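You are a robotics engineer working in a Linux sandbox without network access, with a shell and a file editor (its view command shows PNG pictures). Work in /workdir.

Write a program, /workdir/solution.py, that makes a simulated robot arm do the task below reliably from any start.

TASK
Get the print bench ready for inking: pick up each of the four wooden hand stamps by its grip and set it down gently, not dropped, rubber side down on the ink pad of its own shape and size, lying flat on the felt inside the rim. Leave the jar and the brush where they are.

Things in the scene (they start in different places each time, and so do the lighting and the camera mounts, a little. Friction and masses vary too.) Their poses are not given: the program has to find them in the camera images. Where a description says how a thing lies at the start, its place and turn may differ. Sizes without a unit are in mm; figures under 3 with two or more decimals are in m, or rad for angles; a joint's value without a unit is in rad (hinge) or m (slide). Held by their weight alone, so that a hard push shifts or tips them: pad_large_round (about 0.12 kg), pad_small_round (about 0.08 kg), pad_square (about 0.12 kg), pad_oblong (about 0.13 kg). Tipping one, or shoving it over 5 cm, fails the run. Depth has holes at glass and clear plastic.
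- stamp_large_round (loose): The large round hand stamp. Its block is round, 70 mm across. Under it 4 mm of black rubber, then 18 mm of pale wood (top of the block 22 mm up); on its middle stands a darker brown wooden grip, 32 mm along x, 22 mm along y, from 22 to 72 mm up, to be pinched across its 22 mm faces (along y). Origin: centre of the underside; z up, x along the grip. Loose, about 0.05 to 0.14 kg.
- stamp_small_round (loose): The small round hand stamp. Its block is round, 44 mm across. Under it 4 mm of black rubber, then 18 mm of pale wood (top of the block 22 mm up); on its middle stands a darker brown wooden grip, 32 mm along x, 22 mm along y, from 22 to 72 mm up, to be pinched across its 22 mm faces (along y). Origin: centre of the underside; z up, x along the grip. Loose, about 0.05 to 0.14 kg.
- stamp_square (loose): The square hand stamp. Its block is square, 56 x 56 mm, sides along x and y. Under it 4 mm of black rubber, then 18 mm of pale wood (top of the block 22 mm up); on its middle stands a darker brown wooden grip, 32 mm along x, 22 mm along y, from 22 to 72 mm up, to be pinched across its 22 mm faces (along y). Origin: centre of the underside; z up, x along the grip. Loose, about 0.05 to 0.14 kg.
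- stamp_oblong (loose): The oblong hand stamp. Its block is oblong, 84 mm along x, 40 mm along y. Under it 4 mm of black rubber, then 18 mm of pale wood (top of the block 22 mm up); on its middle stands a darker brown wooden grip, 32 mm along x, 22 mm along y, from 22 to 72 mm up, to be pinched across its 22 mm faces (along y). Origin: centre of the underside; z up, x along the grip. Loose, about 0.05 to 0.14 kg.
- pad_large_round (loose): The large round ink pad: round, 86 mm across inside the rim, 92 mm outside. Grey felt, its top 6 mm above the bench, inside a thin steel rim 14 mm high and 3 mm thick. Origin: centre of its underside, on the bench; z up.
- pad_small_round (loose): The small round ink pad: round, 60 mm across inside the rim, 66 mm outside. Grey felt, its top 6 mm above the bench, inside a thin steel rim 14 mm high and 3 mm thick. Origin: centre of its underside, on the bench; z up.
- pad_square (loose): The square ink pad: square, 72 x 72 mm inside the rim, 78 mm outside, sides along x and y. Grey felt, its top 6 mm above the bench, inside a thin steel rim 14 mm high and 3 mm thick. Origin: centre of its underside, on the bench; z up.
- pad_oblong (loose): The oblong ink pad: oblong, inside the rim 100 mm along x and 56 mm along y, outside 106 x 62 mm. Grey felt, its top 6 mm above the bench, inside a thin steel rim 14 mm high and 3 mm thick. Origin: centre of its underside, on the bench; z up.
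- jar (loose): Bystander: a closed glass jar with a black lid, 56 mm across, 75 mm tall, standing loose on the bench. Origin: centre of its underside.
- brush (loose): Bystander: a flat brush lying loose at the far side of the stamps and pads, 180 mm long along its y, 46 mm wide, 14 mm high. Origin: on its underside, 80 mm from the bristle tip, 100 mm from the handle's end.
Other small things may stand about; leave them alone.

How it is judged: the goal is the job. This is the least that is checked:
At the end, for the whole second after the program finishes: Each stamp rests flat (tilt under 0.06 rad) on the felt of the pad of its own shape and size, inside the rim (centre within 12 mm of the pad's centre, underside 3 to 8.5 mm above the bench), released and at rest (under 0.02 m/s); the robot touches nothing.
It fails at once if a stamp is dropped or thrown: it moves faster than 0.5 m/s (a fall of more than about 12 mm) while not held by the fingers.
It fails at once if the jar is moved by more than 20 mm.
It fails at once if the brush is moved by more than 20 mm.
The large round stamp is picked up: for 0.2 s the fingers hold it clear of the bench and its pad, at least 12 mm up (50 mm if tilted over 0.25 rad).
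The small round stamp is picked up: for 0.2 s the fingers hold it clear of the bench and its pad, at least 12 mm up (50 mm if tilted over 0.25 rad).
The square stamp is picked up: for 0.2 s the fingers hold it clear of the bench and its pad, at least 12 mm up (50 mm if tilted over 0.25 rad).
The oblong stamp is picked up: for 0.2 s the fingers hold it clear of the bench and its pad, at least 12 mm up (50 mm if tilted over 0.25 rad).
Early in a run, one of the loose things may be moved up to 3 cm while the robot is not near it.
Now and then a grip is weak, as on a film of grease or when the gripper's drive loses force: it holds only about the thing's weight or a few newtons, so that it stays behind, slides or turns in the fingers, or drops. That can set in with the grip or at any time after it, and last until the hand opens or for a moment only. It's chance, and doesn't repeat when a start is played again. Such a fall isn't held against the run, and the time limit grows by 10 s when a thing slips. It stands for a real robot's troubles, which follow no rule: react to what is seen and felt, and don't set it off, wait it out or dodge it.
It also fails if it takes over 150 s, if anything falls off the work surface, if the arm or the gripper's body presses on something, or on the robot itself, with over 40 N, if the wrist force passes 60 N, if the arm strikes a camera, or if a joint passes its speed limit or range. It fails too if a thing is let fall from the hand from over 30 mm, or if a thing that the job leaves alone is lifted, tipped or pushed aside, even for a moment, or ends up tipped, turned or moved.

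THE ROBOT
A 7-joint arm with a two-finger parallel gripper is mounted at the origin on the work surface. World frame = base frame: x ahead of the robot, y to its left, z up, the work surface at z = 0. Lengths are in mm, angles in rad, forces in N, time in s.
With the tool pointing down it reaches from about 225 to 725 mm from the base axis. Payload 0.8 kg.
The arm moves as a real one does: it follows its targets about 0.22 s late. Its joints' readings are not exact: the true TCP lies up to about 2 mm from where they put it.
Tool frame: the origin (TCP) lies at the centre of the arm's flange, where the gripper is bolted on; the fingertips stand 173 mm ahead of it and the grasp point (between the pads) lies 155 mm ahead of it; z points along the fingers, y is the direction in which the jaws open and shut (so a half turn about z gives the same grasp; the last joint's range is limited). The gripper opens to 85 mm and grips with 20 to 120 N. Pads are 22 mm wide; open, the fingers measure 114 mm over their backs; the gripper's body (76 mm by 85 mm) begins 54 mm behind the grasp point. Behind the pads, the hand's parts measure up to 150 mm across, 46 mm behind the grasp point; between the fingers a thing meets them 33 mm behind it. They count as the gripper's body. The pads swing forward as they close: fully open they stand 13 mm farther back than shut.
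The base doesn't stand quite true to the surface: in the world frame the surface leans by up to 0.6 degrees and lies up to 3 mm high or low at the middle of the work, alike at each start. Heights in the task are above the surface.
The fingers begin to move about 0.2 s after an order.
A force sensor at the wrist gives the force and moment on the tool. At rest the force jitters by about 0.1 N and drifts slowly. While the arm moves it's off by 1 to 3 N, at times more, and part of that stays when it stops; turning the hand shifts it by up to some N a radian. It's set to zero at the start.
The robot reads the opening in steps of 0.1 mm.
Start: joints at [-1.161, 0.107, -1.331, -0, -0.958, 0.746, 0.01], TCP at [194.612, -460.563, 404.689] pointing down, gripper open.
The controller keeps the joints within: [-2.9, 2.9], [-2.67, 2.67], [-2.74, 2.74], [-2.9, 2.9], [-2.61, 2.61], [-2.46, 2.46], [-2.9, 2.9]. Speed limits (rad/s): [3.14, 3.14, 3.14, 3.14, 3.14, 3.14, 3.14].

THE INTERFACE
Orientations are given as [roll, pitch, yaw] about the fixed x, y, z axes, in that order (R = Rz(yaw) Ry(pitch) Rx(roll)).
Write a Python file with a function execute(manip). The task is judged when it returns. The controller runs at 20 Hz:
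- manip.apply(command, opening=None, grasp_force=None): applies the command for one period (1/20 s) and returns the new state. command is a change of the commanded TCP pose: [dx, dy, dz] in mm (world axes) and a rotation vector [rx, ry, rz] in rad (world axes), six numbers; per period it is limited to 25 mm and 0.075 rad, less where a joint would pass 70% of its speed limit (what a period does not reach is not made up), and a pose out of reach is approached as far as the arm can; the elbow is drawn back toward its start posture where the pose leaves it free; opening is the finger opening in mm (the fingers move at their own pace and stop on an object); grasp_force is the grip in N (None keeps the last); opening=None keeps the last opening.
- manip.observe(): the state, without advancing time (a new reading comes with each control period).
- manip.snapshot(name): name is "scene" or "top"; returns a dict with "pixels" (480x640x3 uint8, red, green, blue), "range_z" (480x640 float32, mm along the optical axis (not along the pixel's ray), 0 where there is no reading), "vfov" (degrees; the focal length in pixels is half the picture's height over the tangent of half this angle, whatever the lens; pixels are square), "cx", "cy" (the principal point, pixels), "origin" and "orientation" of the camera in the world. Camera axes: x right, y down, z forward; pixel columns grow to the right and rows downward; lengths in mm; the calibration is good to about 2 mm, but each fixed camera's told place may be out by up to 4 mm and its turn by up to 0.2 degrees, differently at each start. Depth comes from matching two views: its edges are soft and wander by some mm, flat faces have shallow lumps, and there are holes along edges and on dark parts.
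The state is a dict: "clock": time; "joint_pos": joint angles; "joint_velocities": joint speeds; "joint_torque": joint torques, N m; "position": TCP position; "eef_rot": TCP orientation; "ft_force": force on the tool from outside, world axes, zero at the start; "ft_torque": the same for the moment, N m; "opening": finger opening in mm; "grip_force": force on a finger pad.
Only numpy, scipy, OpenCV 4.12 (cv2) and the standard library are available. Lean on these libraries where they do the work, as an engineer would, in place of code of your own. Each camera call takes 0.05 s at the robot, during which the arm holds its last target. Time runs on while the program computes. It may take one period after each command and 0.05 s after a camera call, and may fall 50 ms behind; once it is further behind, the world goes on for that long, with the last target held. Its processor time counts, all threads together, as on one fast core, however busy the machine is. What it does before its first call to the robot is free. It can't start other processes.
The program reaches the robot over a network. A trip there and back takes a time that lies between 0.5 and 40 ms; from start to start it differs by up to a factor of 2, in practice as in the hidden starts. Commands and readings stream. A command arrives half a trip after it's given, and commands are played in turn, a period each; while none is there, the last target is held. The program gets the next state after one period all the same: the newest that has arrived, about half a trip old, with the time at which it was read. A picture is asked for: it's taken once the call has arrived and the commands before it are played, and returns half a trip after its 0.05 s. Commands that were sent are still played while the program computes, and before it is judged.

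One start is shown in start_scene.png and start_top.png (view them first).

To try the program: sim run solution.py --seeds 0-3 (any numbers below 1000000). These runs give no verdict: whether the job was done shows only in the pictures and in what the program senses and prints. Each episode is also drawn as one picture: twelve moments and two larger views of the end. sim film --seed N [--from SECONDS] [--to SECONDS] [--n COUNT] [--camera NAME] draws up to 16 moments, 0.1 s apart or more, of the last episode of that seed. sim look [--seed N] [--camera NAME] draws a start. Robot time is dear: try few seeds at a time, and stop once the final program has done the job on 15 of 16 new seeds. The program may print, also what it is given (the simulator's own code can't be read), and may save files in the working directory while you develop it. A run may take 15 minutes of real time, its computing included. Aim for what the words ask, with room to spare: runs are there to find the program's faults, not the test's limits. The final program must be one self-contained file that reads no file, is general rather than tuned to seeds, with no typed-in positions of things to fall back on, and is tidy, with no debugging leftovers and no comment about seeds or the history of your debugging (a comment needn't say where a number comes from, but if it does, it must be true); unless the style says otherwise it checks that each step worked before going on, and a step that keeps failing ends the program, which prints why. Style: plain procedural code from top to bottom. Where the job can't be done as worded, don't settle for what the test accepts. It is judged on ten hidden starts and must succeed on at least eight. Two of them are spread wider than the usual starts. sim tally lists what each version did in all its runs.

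View /workdir/start_scene.png

View /workdir/start_top.png

```bash
cd /workdir; ls -la; sim --help; sim run --help; nproc; python3 -c "import numpy, scipy, cv2; print(numpy.__version__, scipy.__version__); import matplotlib"
```

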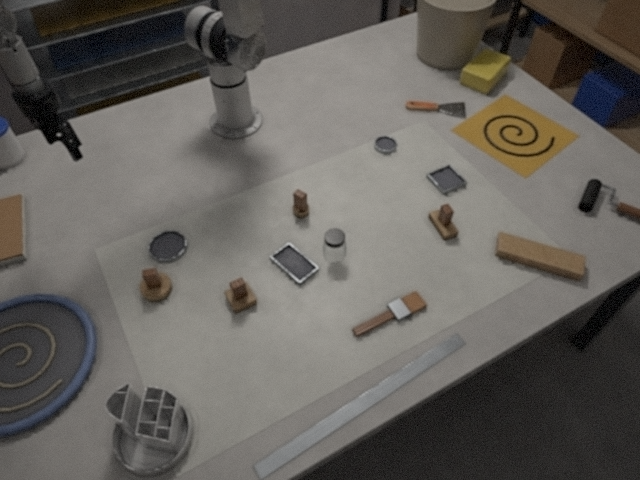

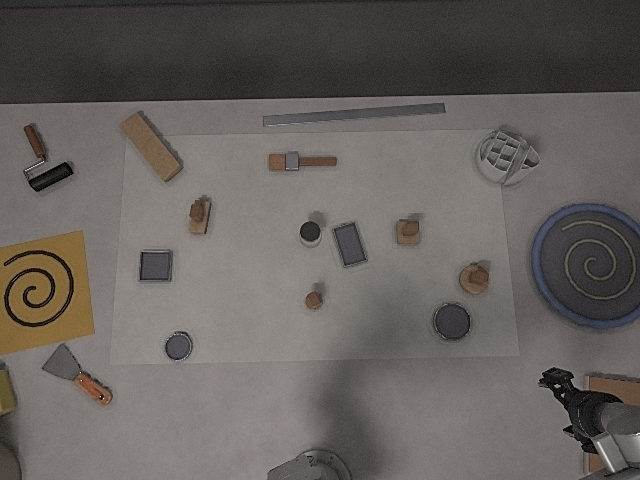

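```text
total 868
drwxr-xr-x  3 agent agent   4096 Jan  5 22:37 .
drwxr-xr-x 23 root  root    4096 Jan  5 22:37 ..
drwxr-xr-x  2 agent agent   4096 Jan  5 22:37 pics
-rw-r--r--  1 agent agent 444876 Jan  1  1970 start_scene.png
-rw-r--r--  1 agent agent 426498 Jan  1  1970 start_top.png
usage: sim [-h] {run,look,film,tally} ...

positional arguments:
  {run,look,film,tally}

options:
  -h, --help            show this help message and exit
usage: sim run [-h] [--seeds SEEDS] [--film] program

positional arguments:
  program

options:
  -h, --help     show this help message and exit
  --seeds SEEDS
  --film
4
2.3.5 1.16.1
Traceback (most recent call last):
  File "<string>", line 1, in <module>
    import numpy, scipy, cv2; print(numpy.__version__, scipy.__version__); import matplotlib
                                                                           ^^^^^^^^^^^^^^^^^
ModuleNotFoundError: No module named 'matplotlib'
```

```bash
cd /workdir; mkdir -p data; cat > cap.py <<'E'
import numpy as np, pickle, time, os
def execute(manip):
    s=manip.observe()
    d={'state':s,'top':[manip.snapshot('top') for _ in range(6)],'scene':[manip.snapshot('scene') for _ in range(6)]}
    k=int(abs(d['top'][0]['origin'][0])*1e4)
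    pickle.dump(d,open(f'data/c{k}.pkl','wb'))
    print(k, s, manip.observe()['clock'])
    for c in('top','scene'): print({k:v for k,v in d[c][0].items() if k not in('pixels','range_z')})
E
sim run cap.py --seeds 0-7; ls data pics; sim look --help; sim film --help
```

```text
seed 0: ran (1.93 s)
  peaks (forces smoothed over 0.04 s; joint_speed as a share of its limit): {'wrist_N': 0.11, 'joint_speed': 0.0}
  printed:
    3108875 {'clock': 0.0, 'joint_pos': array([-1.16099798e+00,  1.06811494e-01, -1.34255001e+00,  1.29024767e-03,
           -9.61038276e-01,  7.46131769e-01,  1.01090317e-02]), 'joint_velocities': array([ 1.56763850e-03, -1.28363101e-03,  1.28095961e-03,  1.58132413e-03,
            4.63146590e-04,  3.01115972e-04,  7.20360955e-05]), 'joint_torque': array([ 5.63818729e-02, -2.84712819e+01,  2.15442615e+01, -7.77728605e-01,
            1.73918292e+00,  9.70538962e-02,  1.17273749e-02]), 'position': array([ 193.74226769, -457.92412584,  398.80104995]), 'eef_rot': array([-3.14046286,  0.01495097, -1.17093271]), 'ft_force': array([0., 0., 0.]), 'ft_torque': array([-0.00330283, -0.00213639, -0.00496798]), 'grip_force': 0.0, 'opening': 85.358} 0.6333
    {'vfov': 54.687688414863345, 'cx': 319.43023366623254, 'cy': 241.6399117349956, 'origin': array([ 310.88752125,   -6.54067939, 1151.65267172]), 'orientation': array([-2.92079291e+00, -2.01818448e-03, -1.59401237e+00])}
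    {'vfov': 50.500415773618464, 'cx': 324.89628461167064, 'cy': 241.35684115337259, 'origin': array([1218.7518046 , -370.8452571 , 1003.56701641]), 'orientation': array([-2.47454709e+00,  1.24726170e-03,  1.06217697e+00])}
seed 1: ran (1.92 s)
  peaks (forces smoothed over 0.04 s; joint_speed as a share of its limit): {'wrist_N': 0.11, 'joint_speed': 0.0}
  printed:
    2958665 {'clock': 0.0, 'joint_pos': array([-1.16099285e+00,  1.06816201e-01, -1.34255717e+00,  1.28513561e-03,
           -9.61036825e-01,  7.46145353e-01,  1.00988806e-02]), 'joint_velocities': array([ 0.00165609, -0.00105901,  0.00243493,  0.00210457,  0.00053907,
           -0.00015799,  0.00024532]), 'joint_torque': array([ 5.80924506e-02, -2.84585536e+01,  2.15503805e+01, -7.62576961e-01,
            1.75052114e+00,  1.01942464e-01,  1.15280836e-02]), 'position': array([ 193.74259989, -457.92149103,  398.79556795]), 'eef_rot': array([-3.14046802,  0.01497491, -1.1709181 ]), 'ft_force': array([0., 0., 0.]), 'ft_torque': array([ 0.00490246, -0.01121659,  0.00331854]), 'grip_force': 0.0, 'opening': 85.358} 0.625
    {'vfov': 54.687688414863345, 'cx': 319.43023366623254, 'cy': 241.6399117349956, 'origin': array([ 295.86658382,    3.37084183, 1174.26676829]), 'orientation': array([-2.91326206,  0.00436394, -1.60995717])}
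    {'vfov': 50.500415773618464, 'cx': 324.89628461167064, 'cy': 241.35684115337259, 'origin': array([1220.66143952, -392.99437239,  967.1985182 ]), 'orientation': array([-2.44700463, -0.00259818,  1.03284202])}
seed 2: ran (1.93 s)
  peaks (forces smoothed over 0.04 s; joint_speed as a share of its limit): {'wrist_N': 0.11, 'joint_speed': 0.0}
  printed:
    3055442 {'clock': 0.0, 'joint_pos': array([-1.16098594e+00,  1.06816377e-01, -1.34255387e+00,  1.28976875e-03,
           -9.61042413e-01,  7.46149473e-01,  1.01023032e-02]), 'joint_velocities': array([ 2.54952436e-03, -8.17681303e-04,  2.14435225e-03,  1.14037416e-03,
            4.64404346e-04, -4.66613609e-04,  5.83537514e-05]), 'joint_torque': array([ 5.61522491e-02, -2.84702368e+01,  2.15313570e+01, -7.77867441e-01,
            1.74266998e+00,  9.79177494e-02, -2.04031797e-03]), 'position': array([ 193.74627301, -457.91859336,  398.7965564 ]), 'eef_rot': array([-3.14046354,  0.01498154, -1.17091397]), 'ft_force': array([0., 0., 0.]), 'ft_torque': array([ 0.00123467,  0.00644134, -0.00350819]), 'grip_force': 0.0, 'opening': 85.358} 0.6333
    {'vfov': 54.687688414863345, 'cx': 319.43023366623254, 'cy': 241.6399117349956, 'origin': array([ 305.54424117,   21.29520971, 1177.26236029]), 'orientation': array([-2.91684801, -0.0072782 , -1.66978101])}
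    {'vfov': 50.500415773618464, 'cx': 324.89628461167064, 'cy': 241.35684115337259, 'origin': array([1238.69477041, -366.35069654,  991.29027744]), 'orientation': array([-2.47354602,  0.01847603,  1.06548972])}
seed 3: ran (1.92 s)
  peaks (forces smoothed over 0.04 s; joint_speed as a share of its limit): {'wrist_N': 0.11, 'joint_speed': 0.0}
  printed:
    3188073 {'clock': 0.0, 'joint_pos': array([-1.16099092e+00,  1.06815453e-01, -1.34255900e+00,  1.28918511e-03,
           -9.61029913e-01,  7.46142647e-01,  1.01039227e-02]), 'joint_velocities': array([ 2.23380436e-03, -6.98308227e-04,  1.66251853e-03,  1.28120078e-03,
            1.71369588e-04, -9.85124440e-04, -2.05225021e-05]), 'joint_torque': array([ 6.90748139e-02, -2.84648013e+01,  2.15380023e+01, -7.89491616e-01,
            1.74233906e+00,  1.05305587e-01,  1.41845389e-02]), 'position': array([ 193.74496725, -457.92214822,  398.79556614]), 'eef_rot': array([-3.14046399,  0.01496642, -1.17092067]), 'ft_force': array([0., 0., 0.]), 'ft_torque': array([-0.0032628 , -0.00453588, -0.00693615]), 'grip_force': 0.0, 'opening': 85.358} 0.625
    {'vfov': 54.687688414863345, 'cx': 319.43023366623254, 'cy': 241.6399117349956, 'origin': array([ 318.80737435,    4.37811034, 1178.65808948]), 'orientation': array([-2.94805429e+00,  2.83395805e-03, -1.54787247e+00])}
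    {'vfov': 50.500415773618464, 'cx': 324.89628461167064, 'cy': 241.35684115337259, 'origin': array([1237.26842711, -382.23828618,  992.48707319]), 'orientation': array([-2.47021344,  0.00801181,  1.06120551])}
seed 4: ran (1.92 s)
  peaks (forces smoothed over 0.04 s; joint_speed as a share of its limit): {'wrist_N': 0.11, 'joint_speed': 0.0}
  printed:
    2965146 {'clock': 0.0, 'joint_pos': array([-1.16099164e+00,  1.06816417e-01, -1.34255532e+00,  1.29330313e-03,
           -9.61035754e-01,  7.46142297e-01,  1.00927778e-02]), 'joint_velocities': array([ 1.99760497e-03, -1.30172777e-03,  1.50420266e-03,  1.72397225e-03,
            4.03345533e-04, -7.38265235e-04, -2.20907317e-05]), 'joint_torque': array([ 6.07200286e-02, -2.84805379e+01,  2.15333510e+01, -7.75533215e-01,
            1.73654879e+00,  1.14674326e-01, -5.12375242e-03]), 'position': array([ 193.74532504, -457.92144777,  398.79631413]), 'eef_rot': array([-3.14045976,  0.01496922, -1.17090968]), 'ft_force': array([0., 0., 0.]), 'ft_torque': array([ 0.01288332, -0.00925334,  0.01383521]), 'grip_force': 0.0, 'opening': 85.358} 0.6167
    {'vfov': 54.687688414863345, 'cx': 319.43023366623254, 'cy': 241.6399117349956, 'origin': array([ 296.51469795,   -9.42388237, 1178.58258053]), 'orientation': array([-2.91252583, -0.00840998, -1.48548564])}
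    {'vfov': 50.500415773618464, 'cx': 324.89628461167064, 'cy': 241.35684115337259, 'origin': array([1235.05239144, -356.5580171 ,  990.30973238]), 'orientation': array([-2.4486178 ,  0.01057794,  1.06623611])}
seed 5: ran (1.92 s)
  peaks (forces smoothed over 0.04 s; joint_speed as a share of its limit): {'wrist_N': 0.11, 'joint_speed': 0.0}
  printed:
    3047769 {'clock': 0.0, 'joint_pos': array([-1.16099053e+00,  1.06810972e-01, -1.34255666e+00,  1.28135321e-03,
           -9.61034778e-01,  7.46135844e-01,  1.00912223e-02]), 'joint_velocities': array([ 0.00187581, -0.00156929,  0.00196581,  0.0015719 ,  0.00043798,
           -0.00137995, -0.00037277]), 'joint_torque': array([ 6.60289799e-02, -2.84836294e+01,  2.15450167e+01, -7.95350388e-01,
            1.73425194e+00,  9.47566912e-02,  1.69216107e-02]), 'position': array([ 193.74335238, -457.9225555 ,  398.79858189]), 'eef_rot': array([-3.14047149,  0.01495756, -1.17090865]), 'ft_force': array([0., 0., 0.]), 'ft_torque': array([-0.00108879,  0.00291434,  0.00467172]), 'grip_force': 0.0, 'opening': 85.358} 0.6167
    {'vfov': 54.687688414863345, 'cx': 319.43023366623254, 'cy': 241.6399117349956, 'origin': array([ 304.77697835,   15.83065448, 1165.55865209]), 'orientation': array([-2.92395246e+00, -1.10877528e-03, -1.67259521e+00])}
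    {'vfov': 50.500415773618464, 'cx': 324.89628461167064, 'cy': 241.35684115337259, 'origin': array([1224.12231194, -384.36943758,  990.32606591]), 'orientation': array([-2.46783334, -0.00912718,  1.05946673])}
seed 6: ran (1.92 s)
  peaks (forces smoothed over 0.04 s; joint_speed as a share of its limit): {'wrist_N': 0.11, 'joint_speed': 0.0}
  printed:
    3328284 {'clock': 0.0, 'joint_pos': array([-1.16099845e+00,  1.06810128e-01, -1.34255684e+00,  1.28698184e-03,
           -9.61044120e-01,  7.46148587e-01,  1.01001082e-02]), 'joint_velocities': array([ 2.21235556e-03, -1.34907751e-03,  1.58886740e-03,  1.76871101e-03,
            2.94474934e-04, -7.75218517e-04,  3.51888611e-05]), 'joint_torque': array([ 7.15142637e-02, -2.84592132e+01,  2.15448047e+01, -7.75445264e-01,
            1.72862761e+00,  1.04442118e-01,  2.64141723e-03]), 'position': array([ 193.73933057, -457.9198621 ,  398.79817845]), 'eef_rot': array([-3.14046625,  0.01497905, -1.17092466]), 'ft_force': array([0., 0., 0.]), 'ft_torque': array([0.00566794, 0.00206262, 0.00262883]), 'grip_force': 0.0, 'opening': 85.358} 0.625
    {'vfov': 54.687688414863345, 'cx': 319.43023366623254, 'cy': 241.6399117349956, 'origin': array([ 332.82849502,  -10.6621416 , 1166.63259799]), 'orientation': array([-2.9379388 , -0.00937861, -1.54699905])}
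    {'vfov': 50.500415773618464, 'cx': 324.89628461167064, 'cy': 241.35684115337259, 'origin': array([1219.93990181, -378.35789851,  996.42289384]), 'orientation': array([-2.46551476e+00,  1.55849059e-03,  1.04358724e+00])}
seed 7: ran (1.92 s)
  peaks (forces smoothed over 0.04 s; joint_speed as a share of its limit): {'wrist_N': 0.11, 'joint_speed': 0.0}
  printed:
    2931572 {'clock': 0.0, 'joint_pos': array([-1.16099656e+00,  1.06816593e-01, -1.34255794e+00,  1.27938096e-03,
           -9.61035713e-01,  7.46137507e-01,  1.00998383e-02]), 'joint_velocities': array([ 0.00219986, -0.00098004,  0.00227824,  0.00123468,  0.00039425,
           -0.00038048, -0.00024859]), 'joint_torque': array([ 8.24991274e-02, -2.84790627e+01,  2.15236356e+01, -7.63666542e-01,
            1.73561293e+00,  8.33696527e-02,  1.26628796e-02]), 'position': array([ 193.74016179, -457.92390067,  398.79514475]), 'eef_rot': array([-3.14047367,  0.01496705, -1.17092357]), 'ft_force': array([0., 0., 0.]), 'ft_torque': array([-0.0069187 ,  0.00463335,  0.01255204]), 'grip_force': 0.0, 'opening': 85.358} 0.6167
    {'vfov': 54.687688414863345, 'cx': 319.43023366623254, 'cy': 241.6399117349956, 'origin': array([ 293.15728345,   -5.06766812, 1157.80144819]), 'orientation': array([-2.90998304, -0.01130142, -1.46695298])}
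    {'vfov': 50.500415773618464, 'cx': 324.89628461167064, 'cy': 241.35684115337259, 'origin': array([1213.51676226, -389.83438589,  965.8705553 ]), 'orientation': array([-2.46377187,  0.0221211 ,  1.02265762])}
8 run
data:
c2931572.pkl
c2958665.pkl
c2965146.pkl
c3047769.pkl
c3055442.pkl
c3108875.pkl
c3188073.pkl
c3328284.pkl

pics:
usage: sim look [-h] [--seed SEED] [--camera CAMERA]

options:
  -h, --help       show this help message and exit
  --seed SEED
  --camera CAMERA
usage: sim film [-h] [--seed SEED] [--from START] [--to STOP] [--n N]
                [--camera CAMERA]

options:
  -h, --help       show this help message and exit
  --seed SEED
  --from START
  --to STOP
  --n N
  --camera CAMERA
```

```bash
cd /workdir; i=0; for k in 3108875 2958665 3055442 3188073 2965146 3047769 3328284 2931572; do mv data/c$k.pkl data/s$i.pkl; i=$((i+1)); done
cat > v.py <<'E'
import pickle,numpy as np,cv2
from scipy.spatial.transform import Rotation as Ro
def load(i): return pickle.load(open(f'data/s{i}.pkl','rb'))
def avg(L):
    im=np.mean([s['pixels'] for s in L],0); D=np.array([s['range_z'] for s in L]); n=(D>0).sum(0)
    d=np.where(n>0,D.sum(0)/np.maximum(n,1),np.nan); s=L[0]
    f=240/np.tan(np.radians(s['vfov'])/2); v,u=np.mgrid[:480,:640]
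    P=np.dstack([(u-s['cx'])/f*d,(v-s['cy'])/f*d,d])@Ro.from_euler('xyz',s['orientation']).as_matrix().T+s['origin']
    return im,P
def col(z,a=-10,b=80):
    c=cv2.applyColorMap(np.clip((np.nan_to_num(z)-a)/(b-a)*255,0,255).astype('u1'),cv2.COLORMAP_TURBO); c[np.isnan(z)]=0; return c
if __name__=='__main__':
    ims=[avg(load(i)['top'])[0][60:440,:,::-1] for i in range(8)]
    cv2.imwrite('a.png',np.vstack([np.hstack(ims[i:i+2]) for i in range(0,8,2)]))
    for c,sl in(('top',np.s_[140:380,120:520]),('scene',np.s_[120:360,110:510])):
        im,P=avg(load(0)[c])
        cv2.imwrite(c+'.png',cv2.resize(np.vstack([im[sl][...,::-1]*1.5,col(P[...,2])[sl]]),None,fx=3.5,fy=3.5,interpolation=cv2.INTER_NEAREST))
        L=load(0)[c]
        print(np.std([s['pixels'][sl] for s in L],0).mean(), np.median(np.std([s['range_z'][sl] for s in L],0)))
E
python3 v.py
```

View /workdir/a.png

View /workdir/top.png

View /workdir/scene.png

```text
2.0301944836583297 2.020194
2.0785020910096788 2.3854585
[ WARN:0@0.520] global loadsave.cpp:1063 imwrite_ Unsupported depth image for selected encoder is fallbacked to CV_8U.
```

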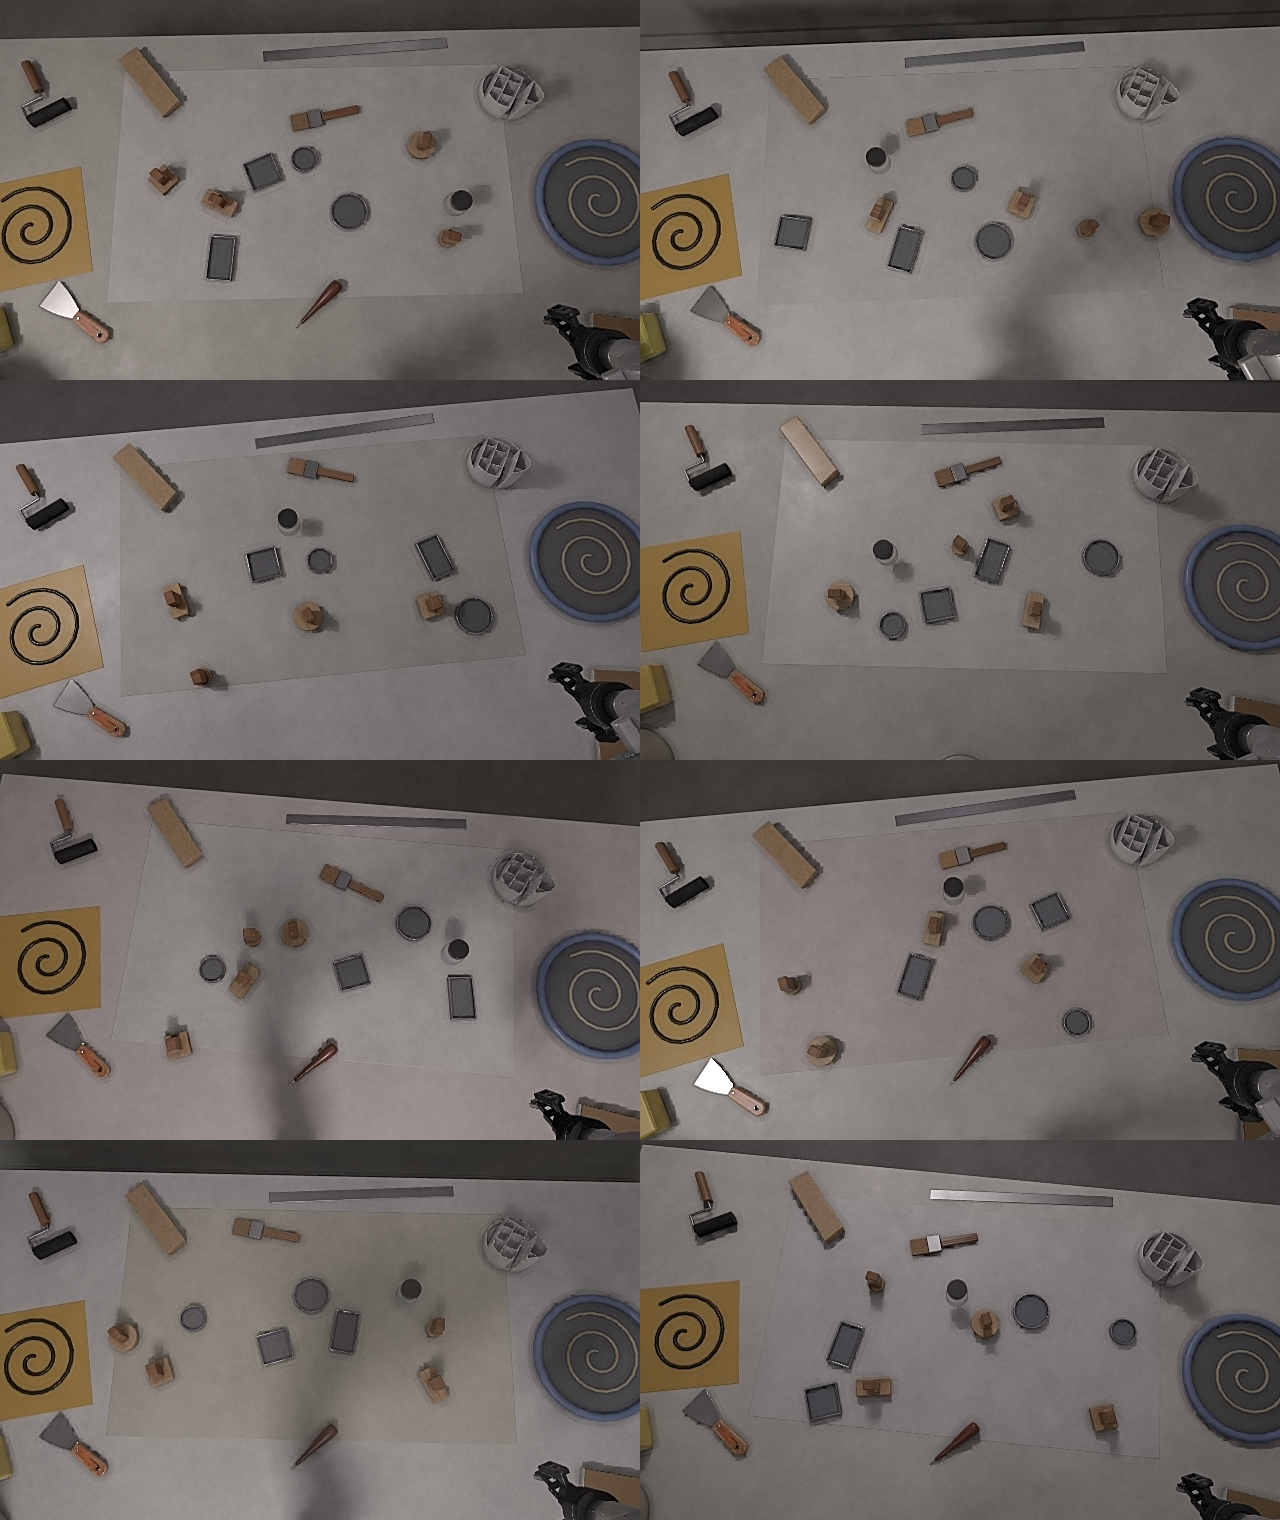

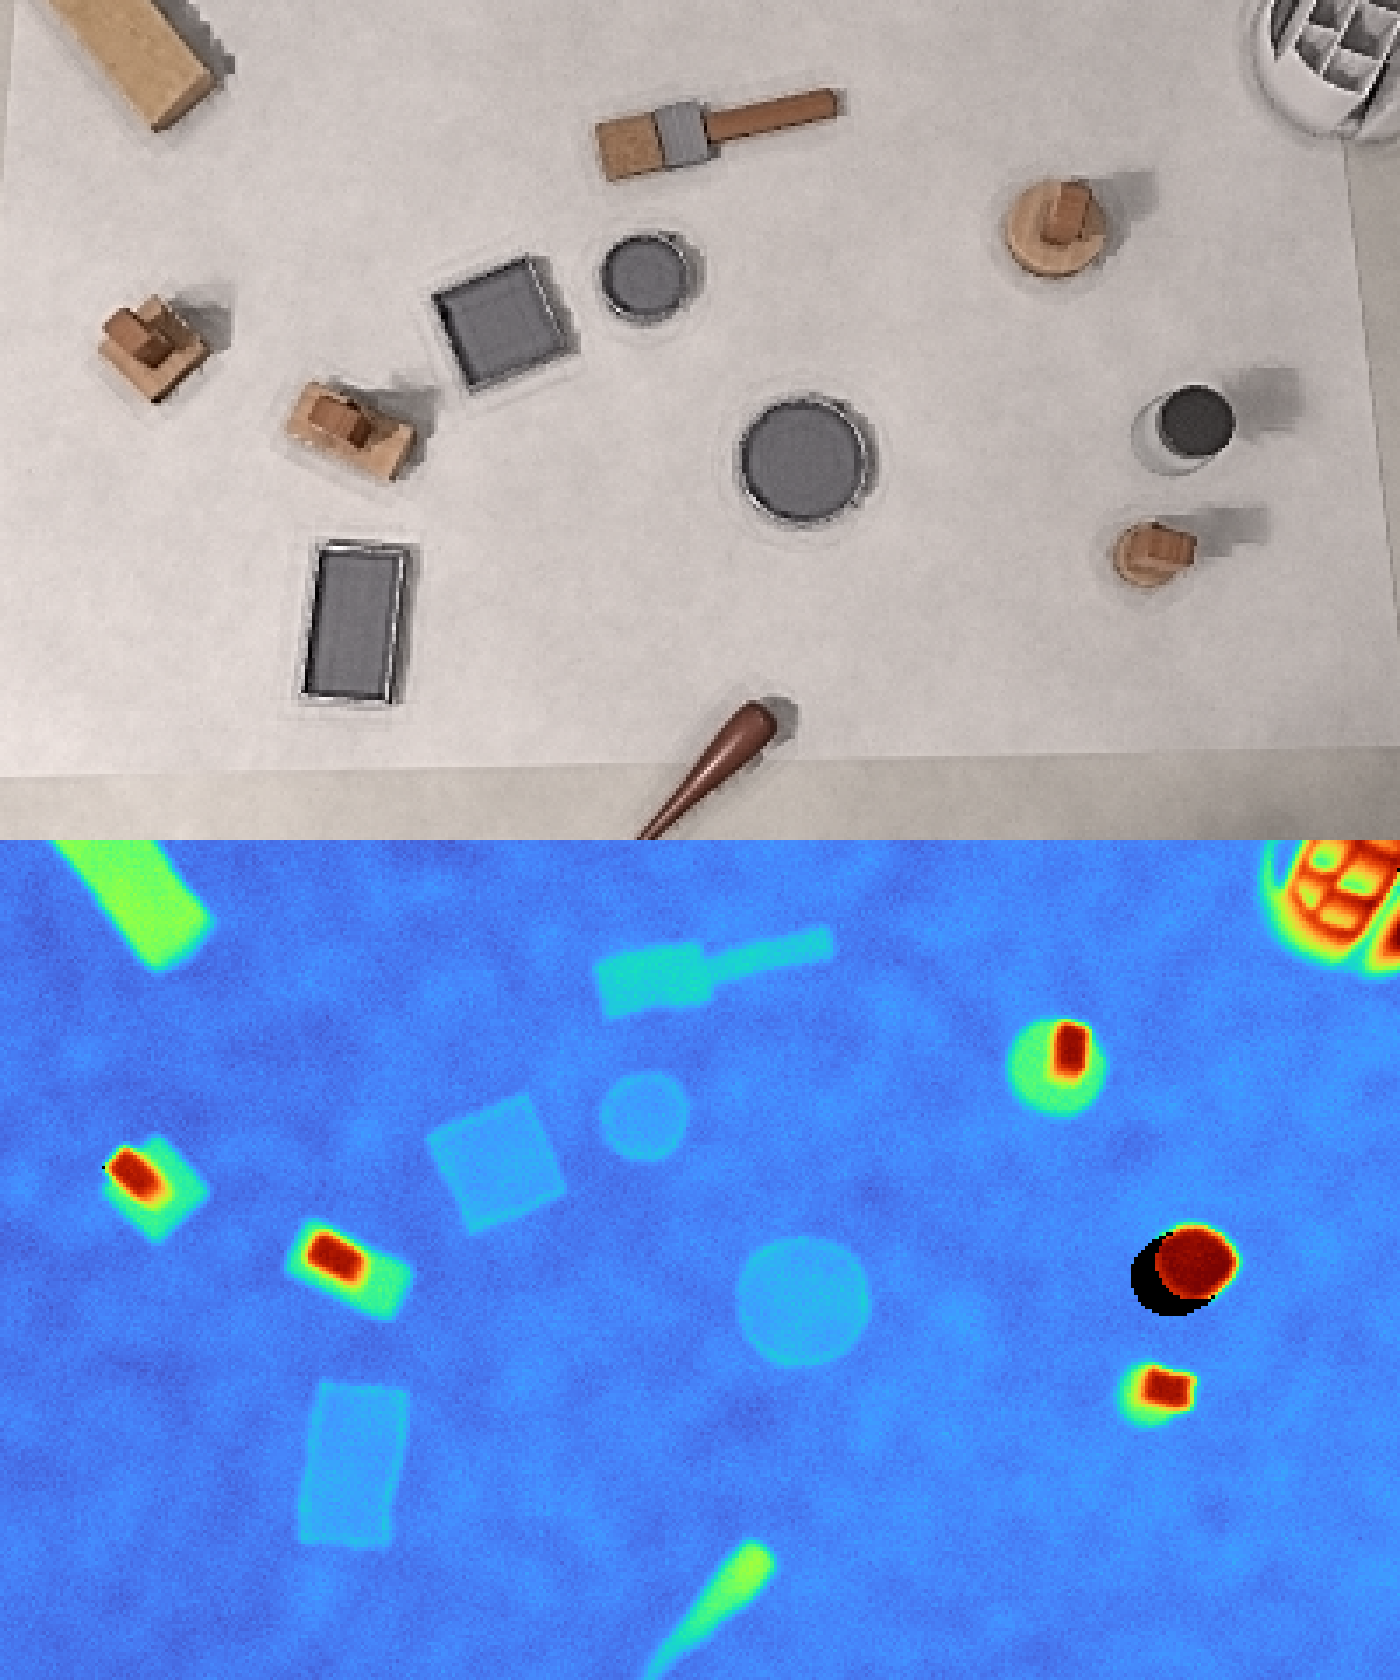

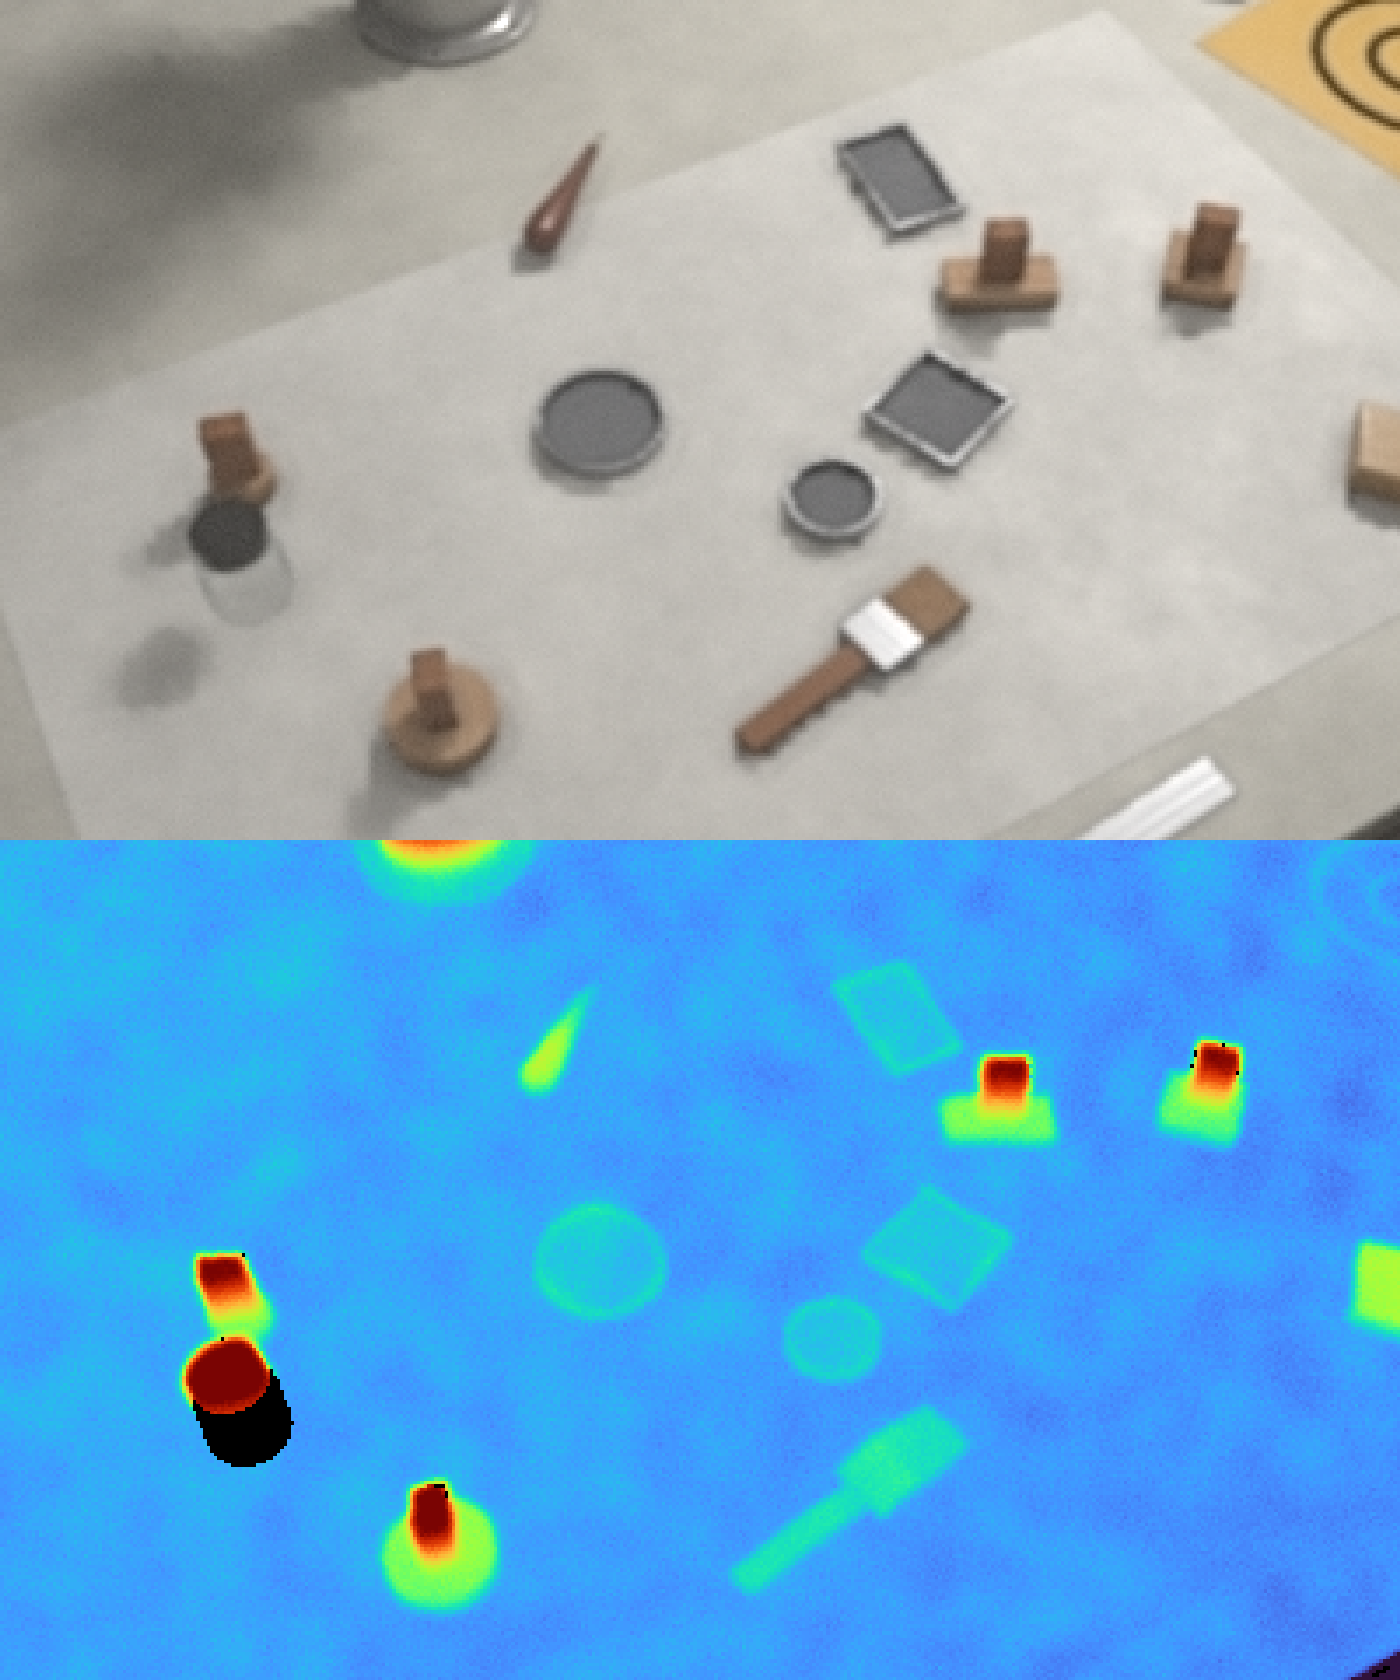

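```bash
cd /workdir; cat > v2.py <<'E'
from v import *
rows=[]
for i in range(8):
    d=load(i); r=[]
    for c in('top','scene'):
        im,P=avg(d[c]); x,y,z=P.transpose(2,0,1)
        m=(x>180)&(np.hypot(x,y)<760)&(abs(y)<520)&(abs(z)<20)
        A=np.dstack([x-450,y,np.ones_like(x)]); k=m
        for t in(8,4,3,3):
            p=np.linalg.lstsq(A[k],z[k],rcond=None)[0]; h=z-A@p; k=m&(abs(h)<t)
        print(i,c,np.degrees(p[:2]).round(2),p[2].round(1),h[k].std().round(2),end=' | ')
        sl=np.s_[110:380,110:540]
        r+=[col(h,-5,12)[sl],col((im[...,0]-im[...,2])/im.sum(2),-.05,.3)[sl]]
    print(); rows.append(np.hstack(r))
cv2.imwrite('a.png',np.vstack([rows[i] for i in(0,1,4,6)]))
E
python3 v2.py
```

View /workdir/a.png

```text
0 top [ 0.04 -0.17] 4.5 1.21 | 0 scene [-0.14 -0.11] 9.1 1.27 | 
1 top [-0.02 -0.04] -0.2 1.24 | 1 scene [ 0.03 -0.11] -1.7 1.27 | 
2 top [ 0.19 -0.24] -0.3 1.23 | 2 scene [ 0.04 -0.  ] 0.1 1.28 | 
3 top [ 0.07 -0.36] 0.2 1.23 | 3 scene [ 0.12 -0.28] 2.6 1.27 | 
4 top [-0.05 -0.26] 1.0 1.24 | 4 scene [-0.06 -0.15] 9.5 1.3 | 
5 top [ 0.05 -0.21] 0.6 1.23 | 5 scene [-0.04 -0.28] 3.4 1.27 | 
6 top [ 0.06 -0.43] 1.1 1.2 | 6 scene [ 0.06 -0.23] 2.2 1.28 | 
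7 top [ 0.14 -0.29] -1.5 1.22 | 7 scene [-0.12 -0.21] 3.0 1.23 | 
/workdir/v2.py:13: RuntimeWarning: invalid value encountered in divide
  r+=[col(h,-5,12)[sl],col((im[...,0]-im[...,2])/im.sum(2),-.05,.3)[sl]]
```

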